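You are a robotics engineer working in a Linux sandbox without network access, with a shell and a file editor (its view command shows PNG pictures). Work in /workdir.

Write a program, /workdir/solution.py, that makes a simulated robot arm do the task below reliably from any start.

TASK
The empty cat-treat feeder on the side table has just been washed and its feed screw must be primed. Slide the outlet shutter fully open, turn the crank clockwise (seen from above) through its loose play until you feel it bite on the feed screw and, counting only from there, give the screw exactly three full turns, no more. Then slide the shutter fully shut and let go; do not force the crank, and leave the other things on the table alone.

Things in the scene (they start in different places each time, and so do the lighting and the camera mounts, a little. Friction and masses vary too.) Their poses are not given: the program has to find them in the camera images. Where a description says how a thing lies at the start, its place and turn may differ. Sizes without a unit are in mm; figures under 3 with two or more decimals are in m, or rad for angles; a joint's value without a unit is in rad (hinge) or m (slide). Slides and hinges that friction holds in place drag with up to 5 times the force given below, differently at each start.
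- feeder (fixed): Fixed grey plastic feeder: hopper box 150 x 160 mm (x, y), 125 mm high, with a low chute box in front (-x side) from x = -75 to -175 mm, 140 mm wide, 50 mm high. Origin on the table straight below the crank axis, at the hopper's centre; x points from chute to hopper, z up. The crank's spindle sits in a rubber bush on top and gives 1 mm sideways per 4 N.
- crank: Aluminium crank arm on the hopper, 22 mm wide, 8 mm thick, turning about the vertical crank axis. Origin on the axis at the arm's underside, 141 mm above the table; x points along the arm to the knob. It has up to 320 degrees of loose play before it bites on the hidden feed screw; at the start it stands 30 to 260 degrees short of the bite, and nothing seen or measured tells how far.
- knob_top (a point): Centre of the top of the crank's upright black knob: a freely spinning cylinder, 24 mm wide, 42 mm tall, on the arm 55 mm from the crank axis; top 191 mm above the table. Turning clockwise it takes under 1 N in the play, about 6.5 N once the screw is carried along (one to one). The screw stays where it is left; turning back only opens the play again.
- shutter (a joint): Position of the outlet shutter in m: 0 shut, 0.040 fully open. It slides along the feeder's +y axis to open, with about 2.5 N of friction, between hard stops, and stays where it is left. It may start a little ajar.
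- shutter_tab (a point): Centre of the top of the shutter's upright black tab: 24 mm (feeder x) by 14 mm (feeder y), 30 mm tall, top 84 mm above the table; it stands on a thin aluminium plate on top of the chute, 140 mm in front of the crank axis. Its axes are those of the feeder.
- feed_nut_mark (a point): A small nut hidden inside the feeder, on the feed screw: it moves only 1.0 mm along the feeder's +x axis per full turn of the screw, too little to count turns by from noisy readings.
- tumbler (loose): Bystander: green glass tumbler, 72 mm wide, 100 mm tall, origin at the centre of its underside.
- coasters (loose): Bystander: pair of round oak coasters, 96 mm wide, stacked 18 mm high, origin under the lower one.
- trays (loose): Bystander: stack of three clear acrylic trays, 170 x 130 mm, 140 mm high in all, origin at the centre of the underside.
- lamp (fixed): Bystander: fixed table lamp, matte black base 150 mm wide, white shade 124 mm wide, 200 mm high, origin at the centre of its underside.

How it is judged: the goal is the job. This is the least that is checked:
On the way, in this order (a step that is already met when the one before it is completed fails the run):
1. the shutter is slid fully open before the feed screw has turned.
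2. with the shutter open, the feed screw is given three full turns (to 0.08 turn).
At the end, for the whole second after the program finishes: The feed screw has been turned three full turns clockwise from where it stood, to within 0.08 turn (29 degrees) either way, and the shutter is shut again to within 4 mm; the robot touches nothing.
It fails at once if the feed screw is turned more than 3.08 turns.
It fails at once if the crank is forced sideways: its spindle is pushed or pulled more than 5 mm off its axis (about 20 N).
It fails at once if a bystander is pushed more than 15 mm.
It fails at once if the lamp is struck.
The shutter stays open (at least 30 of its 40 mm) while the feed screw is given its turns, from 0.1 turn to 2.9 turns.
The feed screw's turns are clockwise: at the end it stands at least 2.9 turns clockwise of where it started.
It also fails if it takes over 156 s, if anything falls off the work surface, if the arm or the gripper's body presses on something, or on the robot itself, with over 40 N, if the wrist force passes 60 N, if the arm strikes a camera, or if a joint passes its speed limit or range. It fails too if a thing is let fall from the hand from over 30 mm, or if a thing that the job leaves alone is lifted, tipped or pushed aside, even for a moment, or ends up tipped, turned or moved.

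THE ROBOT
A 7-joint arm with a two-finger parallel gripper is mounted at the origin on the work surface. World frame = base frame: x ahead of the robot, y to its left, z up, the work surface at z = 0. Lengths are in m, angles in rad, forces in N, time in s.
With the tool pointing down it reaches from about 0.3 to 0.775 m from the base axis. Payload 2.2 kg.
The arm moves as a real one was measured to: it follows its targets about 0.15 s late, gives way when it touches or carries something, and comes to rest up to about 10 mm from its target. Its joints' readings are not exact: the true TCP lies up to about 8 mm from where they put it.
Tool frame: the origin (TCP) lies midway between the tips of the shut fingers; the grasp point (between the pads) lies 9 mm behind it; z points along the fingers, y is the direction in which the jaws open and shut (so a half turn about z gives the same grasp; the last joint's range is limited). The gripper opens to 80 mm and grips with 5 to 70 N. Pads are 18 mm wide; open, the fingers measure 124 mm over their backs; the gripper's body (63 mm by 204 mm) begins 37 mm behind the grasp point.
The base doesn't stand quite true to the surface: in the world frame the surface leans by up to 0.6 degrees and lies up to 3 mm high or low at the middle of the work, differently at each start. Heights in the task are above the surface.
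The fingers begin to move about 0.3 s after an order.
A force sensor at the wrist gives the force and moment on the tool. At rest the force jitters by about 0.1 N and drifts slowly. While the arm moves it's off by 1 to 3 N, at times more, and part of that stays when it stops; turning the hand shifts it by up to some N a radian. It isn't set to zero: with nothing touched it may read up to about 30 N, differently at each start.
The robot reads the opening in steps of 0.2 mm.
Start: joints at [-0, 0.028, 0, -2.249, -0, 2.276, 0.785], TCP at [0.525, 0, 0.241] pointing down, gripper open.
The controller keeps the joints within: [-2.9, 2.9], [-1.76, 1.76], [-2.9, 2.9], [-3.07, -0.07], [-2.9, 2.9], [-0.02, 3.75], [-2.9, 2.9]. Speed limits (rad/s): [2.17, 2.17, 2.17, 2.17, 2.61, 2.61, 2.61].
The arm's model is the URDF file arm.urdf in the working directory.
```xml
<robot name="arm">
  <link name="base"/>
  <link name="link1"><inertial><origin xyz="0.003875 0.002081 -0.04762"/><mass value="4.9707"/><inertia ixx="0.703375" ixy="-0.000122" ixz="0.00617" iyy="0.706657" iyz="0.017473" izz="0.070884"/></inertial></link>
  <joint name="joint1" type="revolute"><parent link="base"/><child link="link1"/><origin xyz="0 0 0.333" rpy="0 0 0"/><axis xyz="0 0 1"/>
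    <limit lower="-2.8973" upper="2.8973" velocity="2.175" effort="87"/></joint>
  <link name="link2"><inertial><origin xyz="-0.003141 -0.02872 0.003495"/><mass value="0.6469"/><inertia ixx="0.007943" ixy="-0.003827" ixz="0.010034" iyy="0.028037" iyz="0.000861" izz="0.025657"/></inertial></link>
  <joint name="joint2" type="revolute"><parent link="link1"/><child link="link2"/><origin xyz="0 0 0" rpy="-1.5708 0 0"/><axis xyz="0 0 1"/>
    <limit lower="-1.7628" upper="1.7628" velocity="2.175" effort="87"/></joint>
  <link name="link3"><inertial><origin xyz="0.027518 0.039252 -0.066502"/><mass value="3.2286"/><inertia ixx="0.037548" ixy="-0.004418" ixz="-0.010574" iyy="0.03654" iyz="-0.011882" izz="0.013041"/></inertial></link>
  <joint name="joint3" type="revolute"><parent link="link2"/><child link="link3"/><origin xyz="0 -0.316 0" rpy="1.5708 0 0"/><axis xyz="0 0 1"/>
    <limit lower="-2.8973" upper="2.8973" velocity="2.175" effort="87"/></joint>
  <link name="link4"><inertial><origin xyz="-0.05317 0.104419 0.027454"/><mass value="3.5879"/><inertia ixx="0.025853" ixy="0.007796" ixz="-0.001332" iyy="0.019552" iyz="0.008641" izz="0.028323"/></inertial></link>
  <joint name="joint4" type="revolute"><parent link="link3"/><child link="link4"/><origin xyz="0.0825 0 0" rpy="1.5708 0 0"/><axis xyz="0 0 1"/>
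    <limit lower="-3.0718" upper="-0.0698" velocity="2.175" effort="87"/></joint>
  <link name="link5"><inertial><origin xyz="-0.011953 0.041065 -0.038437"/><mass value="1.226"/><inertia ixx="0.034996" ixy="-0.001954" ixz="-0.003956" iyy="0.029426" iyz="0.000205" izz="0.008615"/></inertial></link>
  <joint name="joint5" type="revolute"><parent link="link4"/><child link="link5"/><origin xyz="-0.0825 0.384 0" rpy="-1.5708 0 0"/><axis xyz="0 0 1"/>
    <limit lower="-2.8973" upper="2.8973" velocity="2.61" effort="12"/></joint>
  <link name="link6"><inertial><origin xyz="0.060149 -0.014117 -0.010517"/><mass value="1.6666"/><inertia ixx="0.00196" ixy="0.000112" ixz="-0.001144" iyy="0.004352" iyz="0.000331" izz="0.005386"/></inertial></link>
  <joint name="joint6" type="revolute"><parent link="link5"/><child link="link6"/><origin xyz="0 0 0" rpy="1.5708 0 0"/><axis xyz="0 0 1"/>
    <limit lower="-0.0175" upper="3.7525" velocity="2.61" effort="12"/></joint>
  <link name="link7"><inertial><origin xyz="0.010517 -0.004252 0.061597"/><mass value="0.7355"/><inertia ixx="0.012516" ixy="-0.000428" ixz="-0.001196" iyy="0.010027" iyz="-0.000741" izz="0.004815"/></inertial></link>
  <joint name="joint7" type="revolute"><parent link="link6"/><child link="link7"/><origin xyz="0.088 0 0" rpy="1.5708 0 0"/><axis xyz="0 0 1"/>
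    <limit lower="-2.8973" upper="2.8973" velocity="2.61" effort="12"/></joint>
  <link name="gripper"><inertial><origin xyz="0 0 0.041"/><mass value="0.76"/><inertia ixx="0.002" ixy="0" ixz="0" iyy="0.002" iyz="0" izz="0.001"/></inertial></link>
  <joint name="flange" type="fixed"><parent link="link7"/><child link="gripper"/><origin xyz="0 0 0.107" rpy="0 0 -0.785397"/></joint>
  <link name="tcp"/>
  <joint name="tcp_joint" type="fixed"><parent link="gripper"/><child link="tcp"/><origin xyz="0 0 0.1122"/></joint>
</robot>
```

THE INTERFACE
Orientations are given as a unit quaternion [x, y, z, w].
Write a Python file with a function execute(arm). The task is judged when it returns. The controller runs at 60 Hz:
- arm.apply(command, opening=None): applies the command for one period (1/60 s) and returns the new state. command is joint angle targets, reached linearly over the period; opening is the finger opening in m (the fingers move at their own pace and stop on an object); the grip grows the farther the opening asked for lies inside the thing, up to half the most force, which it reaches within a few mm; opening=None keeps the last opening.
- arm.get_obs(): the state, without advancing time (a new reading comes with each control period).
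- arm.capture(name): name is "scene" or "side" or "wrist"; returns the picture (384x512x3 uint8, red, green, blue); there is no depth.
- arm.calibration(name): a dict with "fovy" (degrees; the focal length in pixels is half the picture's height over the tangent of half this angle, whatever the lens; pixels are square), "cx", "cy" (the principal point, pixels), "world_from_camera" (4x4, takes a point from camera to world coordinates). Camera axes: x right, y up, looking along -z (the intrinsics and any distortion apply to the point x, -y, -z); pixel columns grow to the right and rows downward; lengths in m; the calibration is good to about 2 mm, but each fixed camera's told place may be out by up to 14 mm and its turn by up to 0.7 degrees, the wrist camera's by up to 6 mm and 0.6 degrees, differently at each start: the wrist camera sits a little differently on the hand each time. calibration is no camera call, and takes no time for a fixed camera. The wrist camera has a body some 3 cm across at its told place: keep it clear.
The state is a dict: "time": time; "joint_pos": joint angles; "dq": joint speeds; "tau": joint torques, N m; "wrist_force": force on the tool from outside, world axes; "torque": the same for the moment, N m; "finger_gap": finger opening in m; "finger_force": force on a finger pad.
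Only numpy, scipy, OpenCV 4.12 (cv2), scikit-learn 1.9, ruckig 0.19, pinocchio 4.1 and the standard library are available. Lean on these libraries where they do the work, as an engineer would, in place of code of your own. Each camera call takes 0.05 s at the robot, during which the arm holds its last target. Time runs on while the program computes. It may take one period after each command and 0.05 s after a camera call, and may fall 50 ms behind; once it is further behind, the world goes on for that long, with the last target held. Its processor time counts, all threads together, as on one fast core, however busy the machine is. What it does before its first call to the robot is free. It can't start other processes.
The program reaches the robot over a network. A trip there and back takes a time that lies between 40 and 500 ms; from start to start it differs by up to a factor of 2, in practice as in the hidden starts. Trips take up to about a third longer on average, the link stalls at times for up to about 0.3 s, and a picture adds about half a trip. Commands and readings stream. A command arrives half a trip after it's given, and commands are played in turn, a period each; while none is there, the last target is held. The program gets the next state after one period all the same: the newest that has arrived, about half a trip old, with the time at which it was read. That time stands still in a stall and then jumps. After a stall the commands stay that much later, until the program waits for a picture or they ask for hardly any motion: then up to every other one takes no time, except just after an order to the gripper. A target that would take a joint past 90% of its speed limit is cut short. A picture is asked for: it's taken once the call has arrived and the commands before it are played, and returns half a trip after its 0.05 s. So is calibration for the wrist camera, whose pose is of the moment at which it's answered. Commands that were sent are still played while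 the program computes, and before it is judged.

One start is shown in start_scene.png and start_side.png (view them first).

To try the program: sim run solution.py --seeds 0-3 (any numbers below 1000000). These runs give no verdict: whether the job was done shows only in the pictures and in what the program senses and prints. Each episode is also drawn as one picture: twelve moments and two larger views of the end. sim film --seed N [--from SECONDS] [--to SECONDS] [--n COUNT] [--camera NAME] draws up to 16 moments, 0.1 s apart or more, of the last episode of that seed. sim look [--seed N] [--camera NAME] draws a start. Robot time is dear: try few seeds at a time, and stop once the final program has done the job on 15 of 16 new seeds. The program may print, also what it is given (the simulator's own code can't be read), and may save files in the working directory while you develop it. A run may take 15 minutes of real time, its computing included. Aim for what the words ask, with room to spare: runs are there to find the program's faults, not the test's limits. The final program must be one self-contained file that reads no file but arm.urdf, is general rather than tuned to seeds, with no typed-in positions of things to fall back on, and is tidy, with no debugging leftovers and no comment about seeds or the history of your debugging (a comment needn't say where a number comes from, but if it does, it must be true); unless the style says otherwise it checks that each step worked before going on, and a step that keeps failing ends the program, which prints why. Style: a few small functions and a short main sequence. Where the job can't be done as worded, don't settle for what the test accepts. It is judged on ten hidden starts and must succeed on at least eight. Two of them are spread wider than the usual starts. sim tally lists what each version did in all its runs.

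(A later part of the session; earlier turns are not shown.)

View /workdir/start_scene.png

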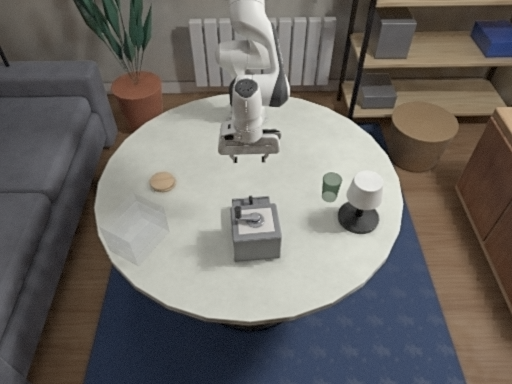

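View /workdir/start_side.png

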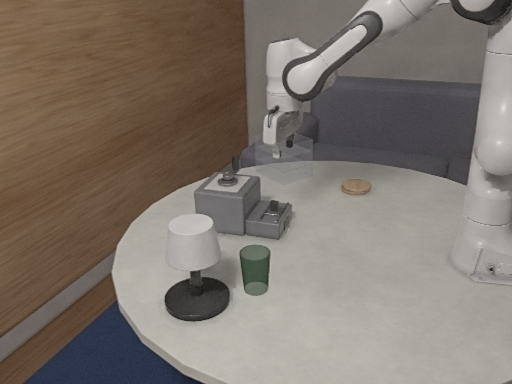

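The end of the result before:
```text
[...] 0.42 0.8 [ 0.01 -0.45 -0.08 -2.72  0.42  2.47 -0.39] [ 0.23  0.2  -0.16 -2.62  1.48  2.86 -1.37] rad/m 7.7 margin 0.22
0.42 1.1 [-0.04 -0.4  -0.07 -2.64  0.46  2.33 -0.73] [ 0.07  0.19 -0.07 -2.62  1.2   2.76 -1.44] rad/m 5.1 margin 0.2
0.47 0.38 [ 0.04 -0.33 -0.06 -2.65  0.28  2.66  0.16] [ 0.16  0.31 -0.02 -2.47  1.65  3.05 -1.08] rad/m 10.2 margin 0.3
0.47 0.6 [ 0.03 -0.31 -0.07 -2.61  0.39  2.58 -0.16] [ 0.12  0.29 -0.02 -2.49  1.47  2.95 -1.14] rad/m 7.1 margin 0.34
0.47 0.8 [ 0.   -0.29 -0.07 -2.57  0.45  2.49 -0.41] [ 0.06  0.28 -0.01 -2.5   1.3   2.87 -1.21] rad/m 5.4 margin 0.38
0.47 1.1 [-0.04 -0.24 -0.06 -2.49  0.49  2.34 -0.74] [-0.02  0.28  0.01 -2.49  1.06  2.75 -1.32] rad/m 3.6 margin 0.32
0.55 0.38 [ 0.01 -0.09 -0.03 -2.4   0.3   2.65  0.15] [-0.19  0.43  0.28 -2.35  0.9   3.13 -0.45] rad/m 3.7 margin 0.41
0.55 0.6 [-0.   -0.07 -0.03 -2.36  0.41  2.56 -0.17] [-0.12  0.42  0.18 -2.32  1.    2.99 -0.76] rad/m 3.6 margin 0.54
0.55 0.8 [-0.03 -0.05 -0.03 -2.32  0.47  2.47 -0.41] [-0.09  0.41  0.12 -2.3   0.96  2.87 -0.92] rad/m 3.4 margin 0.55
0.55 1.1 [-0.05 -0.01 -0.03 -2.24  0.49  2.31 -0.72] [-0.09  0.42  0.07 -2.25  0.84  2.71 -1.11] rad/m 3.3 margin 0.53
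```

```bash
cd /workdir; python3 - <<'E'
import cv2,numpy as np
T=[cv2.putText(cv2.resize(cv2.imread(f'd/look{s}.png')[140:280,200:400],None,fx=3,fy=3,interpolation=cv2.INTER_CUBIC),str(s),(5,25),0,.8,(0,0,255),2) for s in(84,96,141,104,19,97)]
cv2.imwrite('pics/z.png',np.vstack([np.hstack(T[:3]),np.hstack(T[3:])]))
s=open('solution.py').read()
s=s.replace('''        start = self.target
        for u in ease(0.4 + np.linalg.norm(point - start) / speed):
''','''        """Straight move, slowed down where it takes much turning of the joints."""
        start, path = self.target, [self.q]
        for waypoint in np.linspace(start, point, 21)[1:]:
            path.append(ik(waypoint + self.trim, self.rotation, path[-1]))
        turning = 20 * np.abs(np.diff(path, axis=0)).max()
        for u in ease(0.4 + max(np.linalg.norm(point - start) / speed, turning / 0.7)):
''')
s=s.replace("[-2.8, -1.65, -2.8, -3.0, -2.8, 0.1, -2.8]","[-2.84, -1.7, -2.84, -3.03, -2.84, 0.05, -2.84]").replace("[2.8, 1.65, 2.8, -0.2, 2.8, 3.65, 2.8]","[2.84, 1.7, 2.84, -0.15, 2.84, 3.68, 2.84]").replace("Q_HIGH[6] - 0.06","Q_HIGH[6] - 0.09")
s=s.replace('''        pads_to_tips = 0.009 * rotation[:, 2] * [1, 1, 0]
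''','').replace(" + pads_to_tips","")
s=s.replace("BUMP_FORCE / 2","BUMP_FORCE").replace("= 10, 28, 16  #","= 8, 28, 16   #")
open('solution.py','w').write(s)
E
cat solution.py tail.py > dev.py; sim run dev.py --seeds 124; sim run dev.py --seeds 44; for k in 2 3; do python3 an.py $k; done; python3 off.py 2 3
```

```bash
cd /workdir; python3 - <<'E'
import cv2,numpy as np
T=[cv2.putText(cv2.resize(cv2.imread(f'd/look{s}.png')[140:280,200:400],None,fx=3,fy=3,interpolation=cv2.INTER_CUBIC),str(s),(5,25),0,.8,(0,0,255),2) for s in(84,96,141,104,19,97)]
cv2.imwrite('pics/z2.png',np.vstack([np.hstack(T[:3]),np.hstack(T[3:])]))
E
```

View /workdir/pics/z2.png

```text
seed 124: ran (123.15 s, 0.53 s of it while the program computed)
  peaks (forces smoothed over 0.04 s; joint_speed as a share of its limit): {'wrist_N': 26.51, 'joint_speed': 0.71}
  printed:
      grip t=24.0 F [-3.9 -0.5  7.9] err [-0.2 -1.3  0.1] gap 13.9
    shutter at its stop, seen at 41.5 mm
      grip t=53.3 F [-1.  -0.4  1.3] err [-0.7 -0.6  0.2] gap 23.5
    bite felt after 162 degrees: 6.0 N more drag
    screw given 3.000 turns
      grip t=106.1 F [-3.7 -1.7  8.3] err [ 1.3 -1.7  0.1] gap 13.9
    shutter at its stop, seen at 1.5 mm
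    feeder primed
    log 2
seed 124 drawn, picture: /workdir/pics/film_11_124.png
1 run
seed 44: ran (114.99 s, 0.47 s of it while the program computed)
  peaks (forces smoothed over 0.04 s; joint_speed as a share of its limit): {'wrist_N': 20.8, 'joint_speed': 0.6}
  printed:
      grip t=23.9 F [-3.5  0.4  7.6] err [ 1.2 -1.3  2. ] gap 13.9
    shutter at its stop, seen at 38.0 mm
      grip t=50.9 F [ 0.5 -0.1  0.3] err [-0.8  0.1  0.5] gap 23.5
    bite felt after 108 degrees: 6.5 N more drag
    screw given 3.001 turns
      grip t=100.0 F [-3.4  0.5  9.3] err [ 1.5 -1.2  2.4] gap 13.9
    shutter at its stop, seen at -2.0 mm
    feeder primed
    log 3
seed 44 drawn, picture: /workdir/pics/film_12_44.png
1 run
[547.7 117.2   2.8] 34.32677339314025
locate_feeder 10.9 10.9 None [ 0.7 -0.5 -3.8]
find_tab 17.2 17.2 [-138.    4.] [-1.2 -0.2 -0.6]
settle 19.1 20.2 None [-0.6 -0.7 -0.7]
grip 17.2 24.0 None [-0.9 -1.   0.1]
push_to_stop 24.0 29.5 None [ -0.3 -18.9   0.6]
let_go 29.5 33.8 None [  3.9  -2.3 -14. ]
find_tab 37.8 37.8 [-136.    41.5] [  0.1   0.2 -13.9]
find_knob 43.8 43.8 224.51653698267256 [-0.2 -0.2 -0.2]
settle 46.2 49.4 None [-1.2 -0.2  0.1]
grip 45.4 53.3 None [-0.9 -0.1  0.2]
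let_go 89.2 92.3 None [  2.3  -1.4 -44.3]
prime_screw 53.3 92.3 None [  2.3  -1.4 -44.3]
centre err [-0.4 -0.8] r 54.71558561175467 maxF 8.302360176802384
find_tab 97.7 97.7 [-137.   42.] [-1.  -0.3 -0.4]
settle 100.1 102.3 None [0.1 0.3 0.1]
grip 97.7 106.1 None [ 0.2 -2.1  0.1]
push_to_stop 106.1 112.2 None [-0.8 19.4 -0.3]
let_go 112.2 116.7 None [  3.5  -0.9 -12.7]
find_tab 120.9 120.9 [-137.     1.5] [  2.1   1.5 -16.2]
[ 526.7 -111.3    3.4] 38.4094827447341
locate_feeder 11.3 11.3 None [ 0.  -2.  -3.8]
find_tab 16.2 16.2 [-137.    3.] [-2.7  1.9  1.3]
settle 17.9 20.1 None [-0.1 -0.4  0.6]
grip 16.2 23.8 None [ 0.2 -1.7  2. ]
push_to_stop 23.8 29.4 None [  1.3 -22.5   1.6]
let_go 29.4 32.8 None [  2.6  -4.5 -61.8]
find_tab 35.7 35.7 [-136.   38.] [  4.   -3.8 -51.9]
find_knob 41.2 41.2 84.00618755699107 [ 0.1 -0.  -0.4]
settle 43.8 47.0 None [-0.6  0.9  0.2]
grip 43.0 50.9 None [-0.6  0.5  0.5]
let_go 85.5 88.6 None [  0.3  -3.2 -57.6]
prime_screw 50.9 88.6 None [  0.3  -3.2 -57.6]
centre err [ 0.8 -0.6] r 54.687690588106896 maxF 8.261831669632388
find_tab 92.4 92.4 [-136.   38.] [-1.9  1.4 -0.1]
settle 94.0 96.2 None [-0.   0.1  1.2]
grip 92.4 100.0 None [ 0.4 -1.8  2.4]
push_to_stop 100.0 106.4 None [-1. 24.  3.]
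let_go 106.4 109.8 None [  1.1  -2.2 -59.9]
find_tab 112.7 112.7 [-138.   -2.] [  4.3  -2.9 -53.3]
2 share [0.95 0.58] rails [0.71 0.01] [547.7  117.18   2.81] 34 [ 4.79  1.23 -1.23]
   tab [-138.    4.] 0.8 0.33   tab [-136.    41.5] 0.82 0.27   knob 224.5 0.96 0.43   tab [-137.   42.] 0.84 0.23   tab [-137.     1.5] 0.77 0.33
3 share [0.95 0.58] rails [ 0.82 -0.01] [ 526.69 -111.3     3.38] 38 [-0.09  3.15  2.82]
   tab [-137.    3.] 0.75 0.37   tab [-136.   38.] 0.81 0.3   knob 84.0 0.95 0.51   tab [-136.   38.] 0.81 0.28   tab [-138.   -2.] 0.77 0.3
```

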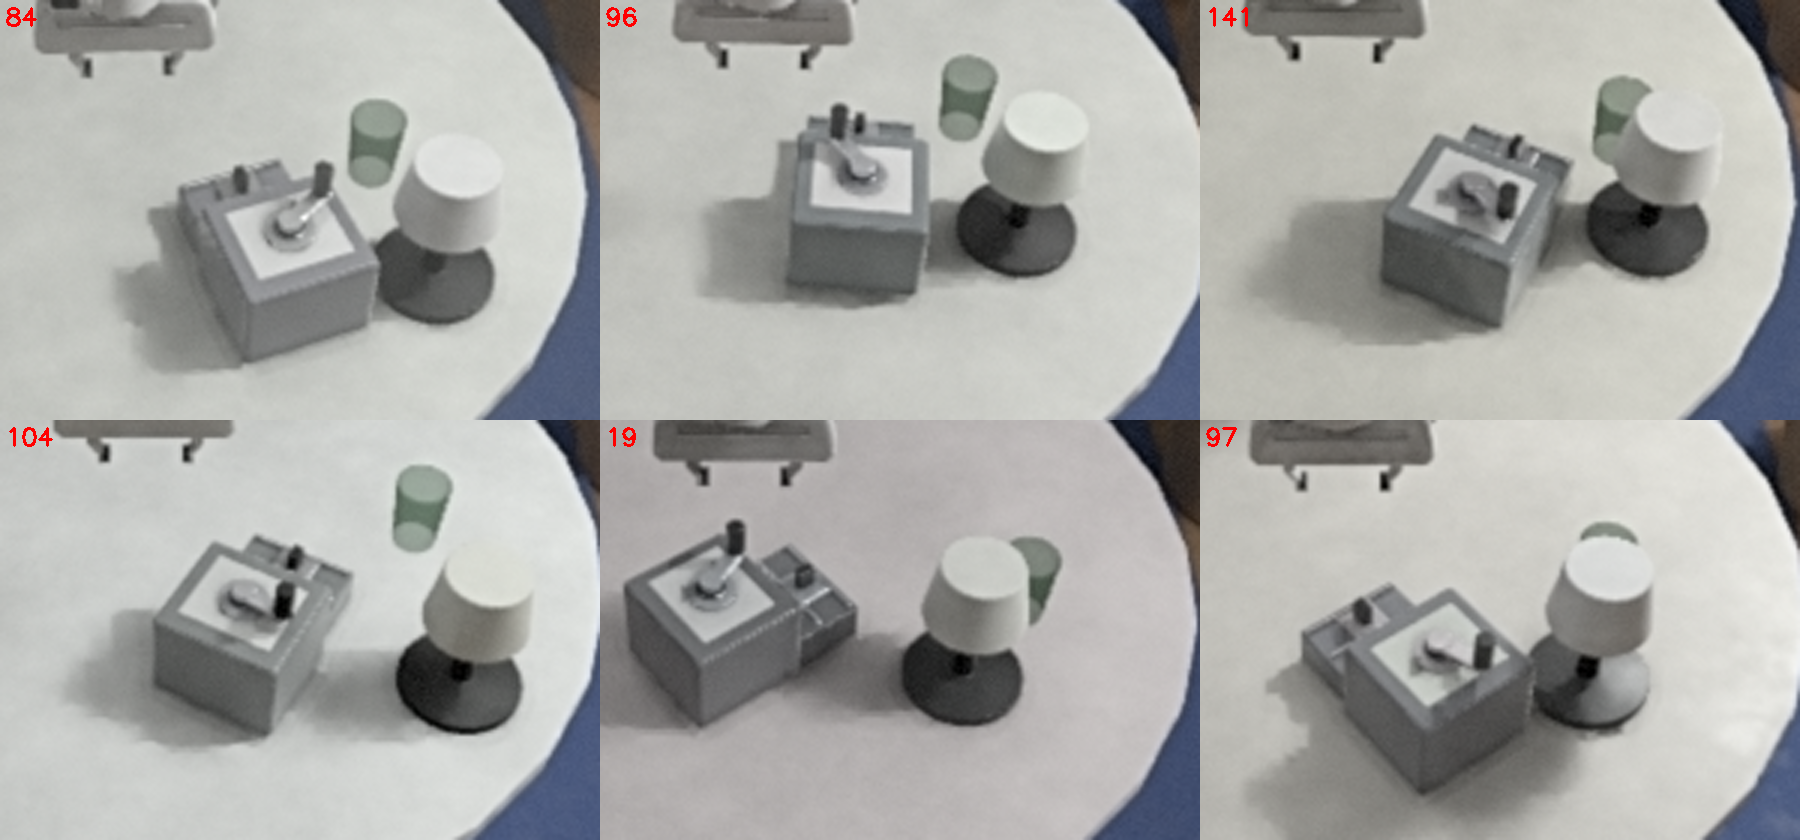

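```bash
cd /workdir; python3 an.py 3 1 | sed -n 6,45p; sim film --seed 44 --from 21 --to 25 --n 4 --camera side;  sim film --seed 44 --from 21 --to 25 --n 4 --camera wrist
```

```text
push_to_stop 23.8 29.4 None [  1.3 -22.5   1.6]
    -230 [-135.9    3.6   99.3] [-137.1    2.6   98.6] [ 0. -0. -0.] 50.0
    -215 [-135.9    3.6   98.5] [-137.1    2.6   98.6] [-0.1 -0.1  0. ] 50.0
    -200 [-135.9    3.6   94.1] [-137.2    2.7   98.6] [-0.1  0.  -0. ] 50.0
    -185 [-135.9    3.6   86.3] [-137.2    2.7   98.5] [-0.2 -0.1  0.1] 50.0
    -170 [-135.9    3.6   77.9] [-137.1    2.8   98.3] [-0.1 -0.5  0.2] 50.0
    -155 [-135.9    3.6   71.7] [-137.5    4.5   93.5] [-0.2  0.5  0.1] 50.0
    -140 [-135.9    3.6   69.4] [-137.5    5.3   85.6] [-0.3  0.1  0.1] 50.0
    -125 [-135.9    3.6   69.3] [-137.2    5.3   76.8] [0.3 0.5 0.1] 50.0
    -110 [-135.9    3.6   69.3] [-137.     4.8   71.2] [-0.5 -0.  -0.1] 50.0
    -95 [-135.9    3.6   69.3] [-136.8    4.3   69.5] [-0.2  0.3 -0. ] 50.0
    -80 [-135.9    3.6   69.3] [-136.7    4.1   69.6] [-0.3  0.3 -0.1] 50.0
    -65 [-135.9    3.6   69.3] [-136.7    4.1   69.6] [-0.3  0.3 -0.2] 50.0
    -50 [-135.9    3.6   69.3] [-136.7    4.1   69.6] [-0.3  0.2 -0.2] 50.0
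    -35 [-135.9    3.6   69.3] [-136.7    4.1   69.6] [-0.5  0.2 -0.2] 44.5
    -20 [-135.9    3.6   69.3] [-136.7    4.1   69.6] [ 1.2 -5.5 -2.5] 19.4
    -5 [-135.9    3.6   69.3] [-136.8    1.3   69.9] [-2.4  2.4  7.4] 13.9
    10 [-135.9    5.8   69.3] [-136.8    1.3   69.9] [-2.4  2.5  7.6] 13.9
    25 [-135.9    8.8   69.3] [-136.8    1.3   69.9] [-2.5  2.6  7.6] 13.9
    40 [-135.9   11.8   69.3] [-136.8    1.4   70. ] [-0.5 -2.1  0.8] 13.9
    55 [-135.9   14.8   69.3] [-136.8    1.4   70. ] [-0.3 -4.2  0.4] 13.9
    70 [-135.9   17.8   69.3] [-136.7    1.5   70. ] [ 0.2 -6.7 -0.3] 13.9
    85 [-135.9   20.8   69.3] [-136.6    1.6   70. ] [ 0.4 -8.8 -1.1] 13.9
    100 [-135.9   23.8   69.3] [-136.6    3.4   70. ] [ 0.4 -8.7 -1.1] 13.9
    115 [-135.9   26.8   69.3] [-136.6    6.5   69.9] [ 0.3 -8.7 -1.3] 13.9
    130 [-135.9   29.8   69.3] [-136.5    9.5   69.9] [ 0.5 -8.9 -1.1] 13.9
    145 [-135.9   32.8   69.3] [-136.4   12.5   69.9] [ 0.5 -9.  -1.2] 13.9
    160 [-135.9   35.8   69.3] [-136.4   15.5   69.8] [ 0.7 -8.8 -1.8] 13.9
    175 [-135.9   38.8   69.3] [-136.3   18.3   69.8] [ 0.6 -8.7 -1.6] 13.9
    190 [-135.9   41.8   69.3] [-136.3   21.1   69.8] [ 1.5 -8.9 -2. ] 13.9
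    205 [-135.9   44.8   69.3] [-136.2   24.5   69.7] [ 1.  -8.9 -2.1] 13.9
    220 [-135.9   47.8   69.3] [-136.1   27.4   69.7] [ 0.8 -9.1 -2. ] 13.9
    235 [-135.9   50.8   69.3] [-136.1   30.4   69.7] [ 1.2 -8.5 -2.1] 13.9
    250 [-135.9   53.8   69.3] [-136.    33.4   69.6] [ 1.7 -8.7 -2.1] 13.9
    265 [-135.9   56.8   69.3] [-136.    36.3   69.6] [ 0.8 -8.9 -1.9] 13.9
    280 [-135.9   59.8   69.3] [-135.9   36.5   69.6] [  2.  -12.9  -5.5] 13.9
    295 [-135.9   59.8   69.3] [-135.8   36.6   69.6] [  1.7 -14.9  -5. ] 13.9
    310 [-135.9   59.8   69.3] [-135.8   36.6   69.6] [  2.3 -17.3  -7.1] 13.9
    325 [-135.9   59.8   69.3] [-135.7   36.7   69.5] [  2.5 -18.9  -8.1] 13.9
    340 [-135.9   59.8   69.3] [-135.7   36.7   69.6] [  2.8 -19.1  -8. ] 13.9
picture: /workdir/pics/part_0_44.png
picture: /workdir/pics/part_1_44.png
```

View /workdir/pics/part_0_44.png

View /workdir/pics/part_1_44.png

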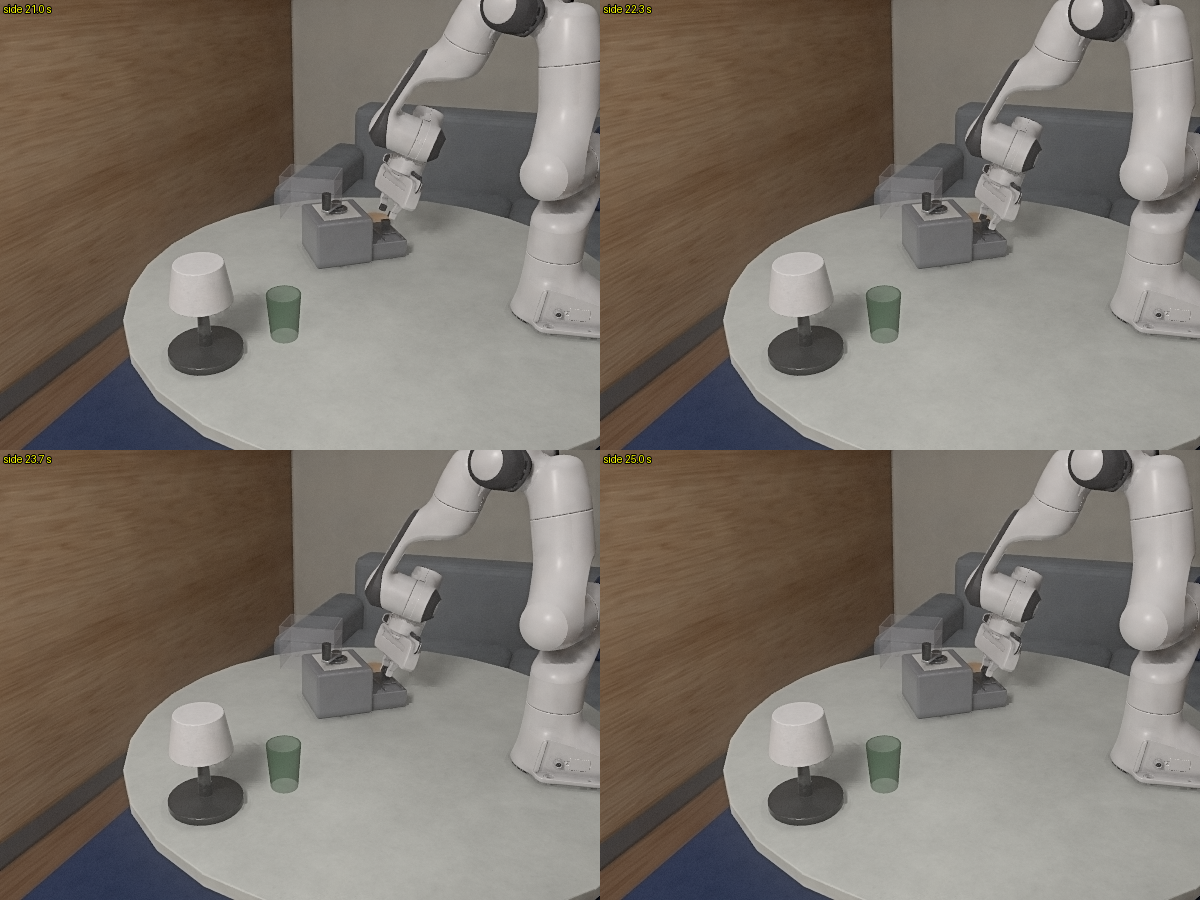

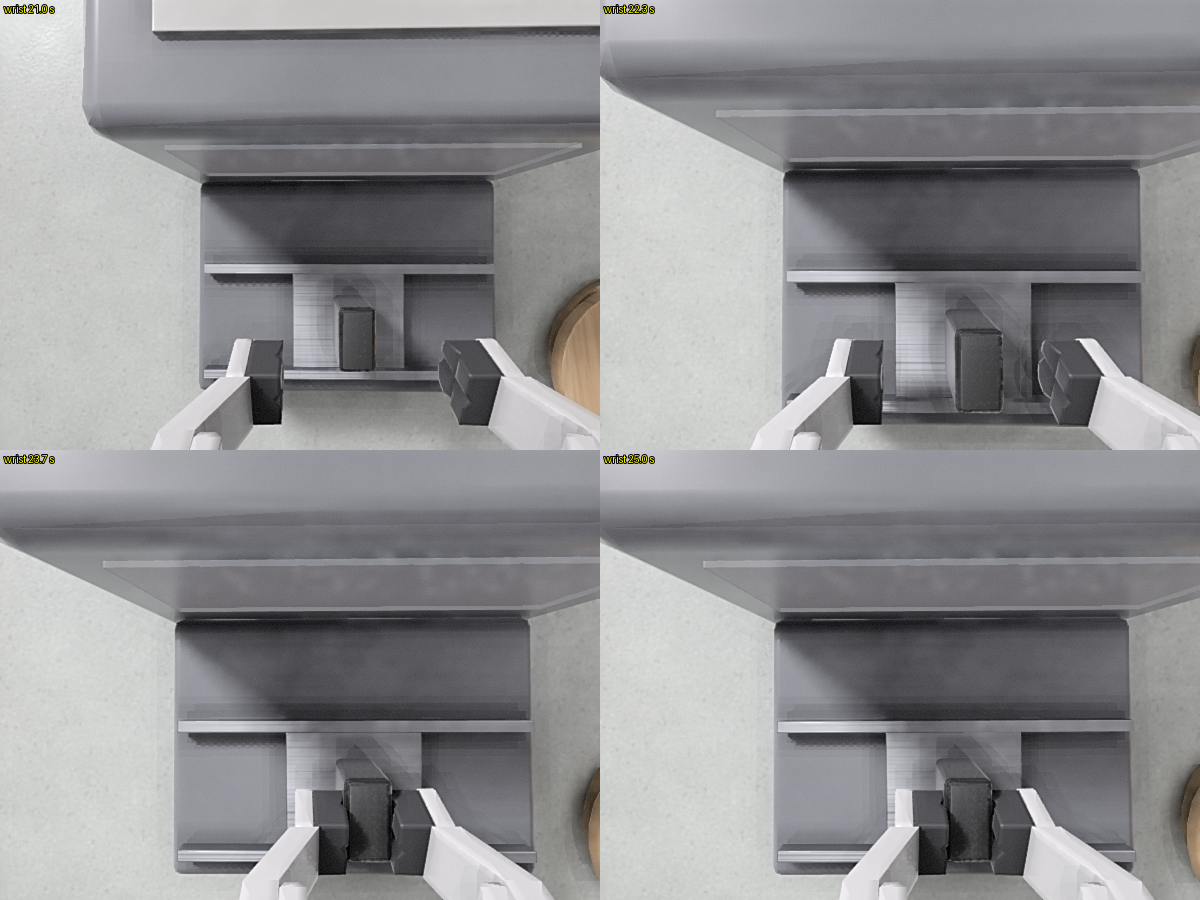

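```bash
cd /workdir; python3 - <<'E'
s=open('solution.py').read()
s=s.replace('''above its friction near the expected stop."""''','''above its friction near the expected stop.
    Returns how far it went."""''')
s=s.replace('''            robot.hold(LATENCY)
            return
''','''            robot.hold(LATENCY)
            return (robot.position - start) @ direction
''')
s=s.replace('''        push_to_stop(robot, feeder.rotation[:, 1] * np.sign(goal - OPEN / 2), abs(goal - y))
''','''        stop = y + way * push_to_stop(robot, way * feeder.rotation[:, 1], way * (goal - y))
''').replace("    rotation = tab_rotation(feeder)\n","    rotation, way = tab_rotation(feeder), np.sign(goal - OPEN / 2)\n")
s=s.replace('''    if abs(y - goal) > 0.004:
        raise Miss(f"the shutter is seen at {1000 * y:.0f} mm")
    print(f"shutter at its stop, seen at {1000 * y:.1f} mm")''','''    if way * (goal - y) > 0.002 and way * (stop - y) > 0.003:
        raise Miss(f"the shutter is seen at {1000 * y:.0f} mm, short of its stop")
    print(f"shutter at its stop: felt at {1000 * stop:.1f} mm, seen at {1000 * y:.1f} mm")''')
open('solution.py','w').write(s)
E
cat solution.py > probe.py; cat >> probe.py <<'E'
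def execute(arm):
    r=Robot(arm);F,C=survey(r);print('z',F.translation[2])
    r.hold(DT,0.0);p=place(F,[TAB_X,0.003,0]);r.travel(p+.28*UP,tab_rotation(F));r.line(p+.1*UP);r.settle()
    while r.force[2]<3 and r.target[2]>.06: r.aim(r.target-.006*DT*UP)
    r.hold(.8);print('tab top felt, mm above estimate',1e3*(r.position[2]-F.translation[2]-TAB_TOP),r.force.round(1));r.line(p+.15*UP)
E
sim run probe.py --seeds 6; sim run probe.py --seeds 4; python3 an.py 2 1 | sed -n 28,50p
```

```text
seed 6: ran (27.43 s, 0.49 s of it while the program computed)
  peaks (forces smoothed over 0.04 s; joint_speed as a share of its limit): {'wrist_N': 7.86, 'joint_speed': 0.6}
  printed:
    z 0.009483926071487889
    tab top felt, mm above estimate -3.8568117642891475 [-2.9 -0.3  7.2]
seed 6 drawn, picture: /workdir/pics/film_13_6.png
1 run
seed 4: ran (23.71 s, 0.51 s of it while the program computed)
  peaks (forces smoothed over 0.04 s; joint_speed as a share of its limit): {'wrist_N': 7.2, 'joint_speed': 0.6}
  printed:
    z 0.0029624838883140826
    tab top felt, mm above estimate 3.063432181645773 [-2.3 -0.6  6.8]
seed 4 drawn, picture: /workdir/pics/film_14_4.png
1 run
    85 [-138.    21.2   68. ] [-138.8    5.2   68.2] [ 2.4 -7.5 -1.6] 13.9
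    100 [-138.    24.2   68. ] [-138.8    6.8   68.3] [ 0.7 -7.6 -0.8] 13.9
    115 [-138.    27.2   68. ] [-138.7    8.7   68.3] [ 0.3 -6.8  0.1] 13.9
    130 [-138.    30.2   68. ] [-138.6   11.6   68.3] [ 0.4 -7.5  0.1] 13.9
    145 [-138.    33.2   68. ] [-138.6   14.7   68.3] [ 0.4 -7.3 -0.1] 13.9
    160 [-138.    36.2   68. ] [-138.6   17.8   68.4] [ 0.1 -7.8 -0.3] 13.9
    175 [-138.    39.2   68. ] [-138.5   20.6   68.4] [-0.3 -7.2  0.3] 13.9
    190 [-138.    42.2   68. ] [-138.5   23.8   68.4] [ 0.2 -7.6  0.1] 13.9
    205 [-138.    45.2   68. ] [-138.4   26.8   68.4] [ 0.1 -7.2  0.3] 13.9
    220 [-138.    48.2   68. ] [-138.4   29.5   68.4] [ 0.2 -7.6  0.2] 13.9
    235 [-138.    51.2   68. ] [-138.4   32.6   68.5] [ 0.1 -7.4 -0.2] 13.9
    250 [-138.    54.2   68. ] [-138.3   35.8   68.5] [ 0.2 -7.9  0. ] 13.9
    265 [-138.    57.2   68. ] [-138.3   38.5   68.5] [ 0.3 -7.3  0.5] 13.9
    280 [-138.    59.2   68. ] [-138.3   40.2   68.6] [  4.7 -12.1  -6.2] 13.9
    295 [-138.    59.2   68. ] [-138.3   40.3   68.6] [  7.2 -16.4 -12.2] 13.9
    310 [-138.    59.2   68. ] [-138.3   40.3   68.7] [  7.6 -18.1 -13.3] 13.9
    325 [-138.    59.2   68. ] [-138.3   40.3   68.7] [  7.5 -18.3 -13.4] 13.9
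    340 [-138.    59.2   68. ] [-138.3   40.3   68.6] [  7.6 -18.1 -13.3] 13.9
    355 [-137.2   57.2   68. ] [-138.3   40.3   68.6] [  7.4 -18.1 -13.2] 13.9
    370 [-134.4   50.5   68. ] [-138.3   40.3   68.6] [  7.4 -18.2 -13.4] 13.9
    385 [-131.9   44.5   68. ] [-138.2   40.3   68.6] [  2.6 -14.4  -5.6] 13.9
    400 [-131.4   43.3   68. ] [-138.1   40.1   68.6] [-5.  -7.4  1.9] 13.9
    415 [-131.4   43.3   68. ] [-138.    39.8   68.5] [-10.5   3.1  13.3] 13.9
```

```bash
cd /workdir; python3 - <<'E'
s=open('solution.py').read()
a=s.index('        """Take the load off');b=s.index('    def picture')
s=s[:a]+'''        """Ease the load without reversing it, open the fingers around the part and rise."""
        held = self.position
        self.line((self.target + held) / 2, speed=0.04)
        self.hold(0.7, opening=JAWS_APART)
        self.line(held, speed=0.04)
        self.line(np.r_[held[:2], height])

'''+s[b:]
s=s.replace("HAND_STIFFNESS = 800  # N/m, roughly\n","").replace("LATENCY = 0.9         #","LATENCY = 0.9  #")
a=s.index('    def mean_force');b=s.index('    def travel')
s=s[:a]+s[b:]
s=s.replace("self.force_zero = self.force_zero + self.mean_force()",'self.force_zero = np.array(self.state["wrist_force"])')
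open('solution.py','w').write(s)
E
cat solution.py tail.py > dev.py; for s in 19 12 84 70; do sim run dev.py --seeds $s; done; python3 off.py 4 5 6 7; for k in 4 5 6 7; do python3 an.py $k | grep -E "centre|^\["; done; python3 an.py 7 1 | sed -n 42,62p;  python3 -c "
import cv2,numpy as np
cv2.imwrite('pics/z.png',np.vstack([cv2.imread(f'pics/c{k}.png')[50:350] for k in (4,5,6,7)]))"
```

View /workdir/pics/z.png

```text
seed 19: ran (112.11 s, 0.54 s of it while the program computed)
  peaks (forces smoothed over 0.04 s; joint_speed as a share of its limit): {'wrist_N': 14.87, 'joint_speed': 0.6}
  printed:
      grip t=22.5 F [-3.3 -1.5  5.7] err [-0.6  0.4  1.6] gap 13.9
    shutter at its stop: felt at 40.2 mm, seen at 39.0 mm
      grip t=47.5 F [ 0.4 -0.7  0.2] err [-0.1  0.2  0.2] gap 23.5
    bite felt after 190 degrees: 6.2 N more drag
    screw given 3.001 turns
      grip t=98.7 F [-3.7 -0.5  5.6] err [-0.8  0.8  1.2] gap 13.9
    shutter at its stop: felt at -0.8 mm, seen at -1.0 mm
    feeder primed
    log 4
seed 19 drawn, picture: /workdir/pics/film_15_19.png
1 run
seed 12: ran (110.74 s, 0.53 s of it while the program computed)
  peaks (forces smoothed over 0.04 s; joint_speed as a share of its limit): {'wrist_N': 20.1, 'joint_speed': 0.6}
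  printed:
      grip t=23.3 F [-3.5 -1.5  5. ] err [-0.8  0.8  0.9] gap 13.9
    shutter at its stop: felt at 37.9 mm, seen at 37.5 mm
      grip t=48.6 F [ 0.2  0.6 -0.3] err [-0.7  0.4  0.6] gap 23.5
    bite felt after 55 degrees: 6.0 N more drag
    screw given 3.000 turns
      grip t=96.6 F [-3.  -0.8  5.2] err [-1.4  0.6  1.1] gap 13.9
    shutter at its stop: felt at -3.0 mm, seen at -2.5 mm
    feeder primed
    log 5
seed 12 drawn, picture: /workdir/pics/film_16_12.png
1 run
seed 84: ran (117.02 s, 0.55 s of it while the program computed)
  peaks (forces smoothed over 0.04 s; joint_speed as a share of its limit): {'wrist_N': 20.47, 'joint_speed': 0.6}
  printed:
      grip t=24.2 F [-1.   1.   0.6] err [-1.5  0.1  1.1] gap 13.9
    shutter at its stop: felt at 40.7 mm, seen at 39.5 mm
      grip t=50.5 F [ 0.1 -0.  -0.3] err [-0.8 -0.1  0.9] gap 23.5
    bite felt after 198 degrees: 6.1 N more drag
    screw given 3.000 turns
      grip t=102.3 F [-1.6 -0.7  2. ] err [-1.1  0.1  0.8] gap 13.9
    shutter at its stop: felt at -1.9 mm, seen at -0.5 mm
    feeder primed
    log 6
seed 84 drawn, picture: /workdir/pics/film_17_84.png
1 run
seed 70: ran (112.88 s, 0.52 s of it while the program computed)
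  peaks (forces smoothed over 0.04 s; joint_speed as a share of its limit): {'wrist_N': 19.94, 'joint_speed': 0.63}
  printed:
      grip t=23.3 F [-2.8  1.2  3.7] err [-1.2 -0.2  1.7] gap 13.9
    shutter at its stop: felt at 38.2 mm, seen at 36.5 mm
      grip t=50.1 F [ 0.3 -0.1 -0.1] err [-0.7  0.6  0.5] gap 23.5
    bite felt after 82 degrees: 6.1 N more drag
    screw given 3.000 turns
      grip t=98.6 F [-3.6 -0.4  3.9] err [-1.1 -0.4  1.8] gap 13.9
    shutter at its stop: felt at -3.9 mm, seen at -3.5 mm
    feeder primed
    log 7
seed 70 drawn, picture: /workdir/pics/film_18_70.png
1 run
4 share [0.93 0.49] rails [-0.05  0.75] [592.67 -38.49   1.55] -53 [1.66 3.61 2.02]
   tab [-143.     6.5] 0.75 0.21   tab [-142.   39.] 0.81 0.17   knob 149.0 0.9 0.44   tab [-142.   39.] 0.8 0.18   tab [-143.   -1.] 0.78 0.25
5 share [0.93 0.57] rails [-0.01  0.79] [631.03 145.77   2.21] -25 [-2.98  0.29  5.65]
   tab [-145.    4.] 0.63 0.24   tab [-144.    37.5] 0.69 0.17   knob 247.5 0.97 0.42   tab [-144.    37.5] 0.68 0.28   tab [-145.    -2.5] 0.66 0.34
6 share [0.93 0.41] rails [0.69 0.02] [675.41 177.72   2.05] 19 [2.03 2.29 2.73]
   tab [-141.    6.] 0.82 0.31   tab [-141.    39.5] 0.84 0.33   knob 136.0 0.63 0.43   tab [-140.    39.5] 0.83 0.33   tab [-141.    -0.5] 0.84 0.34
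7 share [0.93 0.45] rails [ 0.71 -0.08] [542.4  142.76  -1.36] 31 [-0.08  6.53  3.81]
   tab [-140.    -1.5] 0.86 0.38   tab [-140.    36.5] 0.86 0.34   knob 290.0 0.96 0.38   tab [-140.   37.] 0.87 0.33   tab [-139.    -3.5] 0.82 0.37
[592.7 -38.5   1.6] -52.940247884551
centre err [0.9 1.1] r 54.71966105327545 maxF 8.345351186701523
[631.  145.8   2.2] -25.12799645582831
centre err [-0.   0.3] r 54.563884813187 maxF 8.560405854645088
[675.4 177.7   2.1] 19.320999137544487
centre err [ 0.1 -0.2] r 54.58131594371831 maxF 8.641601864989612
[542.4 142.8  -1.4] 30.63990337004205
centre err [0.1 1.1] r 54.67752716693487 maxF 8.808314667433065
    295 [-140.7   57.5   69.4] [-141.5   33.8   69.7] [-0.9 -9.8  0.4] 13.9
    310 [-140.7   60.5   69.4] [-141.5   36.8   69.7] [-1.1 -9.9  0.5] 13.9
    325 [-140.7   62.1   69.4] [-141.6   38.3   69.7] [ -1.4 -13.2   0. ] 14.0
    340 [-140.7   62.1   69.4] [-141.5   38.4   69.7] [ -1.5 -15.2  -0.3] 14.0
    355 [-140.7   62.1   69.4] [-141.5   38.5   69.7] [ -1.3 -16.9  -0.5] 14.0
    370 [-140.7   62.1   69.4] [-141.5   38.6   69.7] [ -1.4 -19.6  -0.7] 14.0
    385 [-140.8   60.    69.5] [-141.5   38.6   69.6] [ -1.7 -19.7  -0.9] 14.0
    400 [-141.3   52.7   70. ] [-141.5   38.6   69.6] [ -1.6 -19.9  -0.8] 14.0
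    415 [-141.4   50.3   70.2] [-141.5   38.6   69.6] [ -1.7 -19.9  -0.7] 14.0
    430 [-141.4   50.3   70.2] [-141.6   38.5   69.6] [ -0.7 -14.6  -1. ] 14.0
    445 [-141.4   50.3   70.2] [-141.5   38.3   69.7] [ -0.2 -10.4  -1.7] 14.0
    460 [-141.4   50.2   70.2] [-141.5   38.3   69.7] [ -0.1 -10.2  -1.5] 13.9
    475 [-141.7   45.4   70.5] [-141.2   44.2   69.2] [ 0.1  0.3 -0.2] 28.9
    490 [-142.2   39.    71. ] [-141.    45.7   69.1] [ 0.3 -0.2  0.2] 49.1
    505 [-142.2   38.4   71.9] [-141.    45.6   69.1] [0.4 0.  0.2] 50.0
    520 [-142.2   38.4   88.8] [-141.4   43.3   69.2] [ 0.  -0.3 -0. ] 50.0
let_go 29.5 32.7 None [  1.8  -2.6 -62.8]
find_tab 35.6 35.6 [-140.    36.5] [  1.7  -3.8 -50.8]
find_knob 40.7 40.7 290.0213618038978 [ 0.3 -1.  -0.8]
settle 43.2 46.3 None [-0.7  1.   0.3]
grip 42.4 50.1 None [-0.3  0.9  0.5]
```

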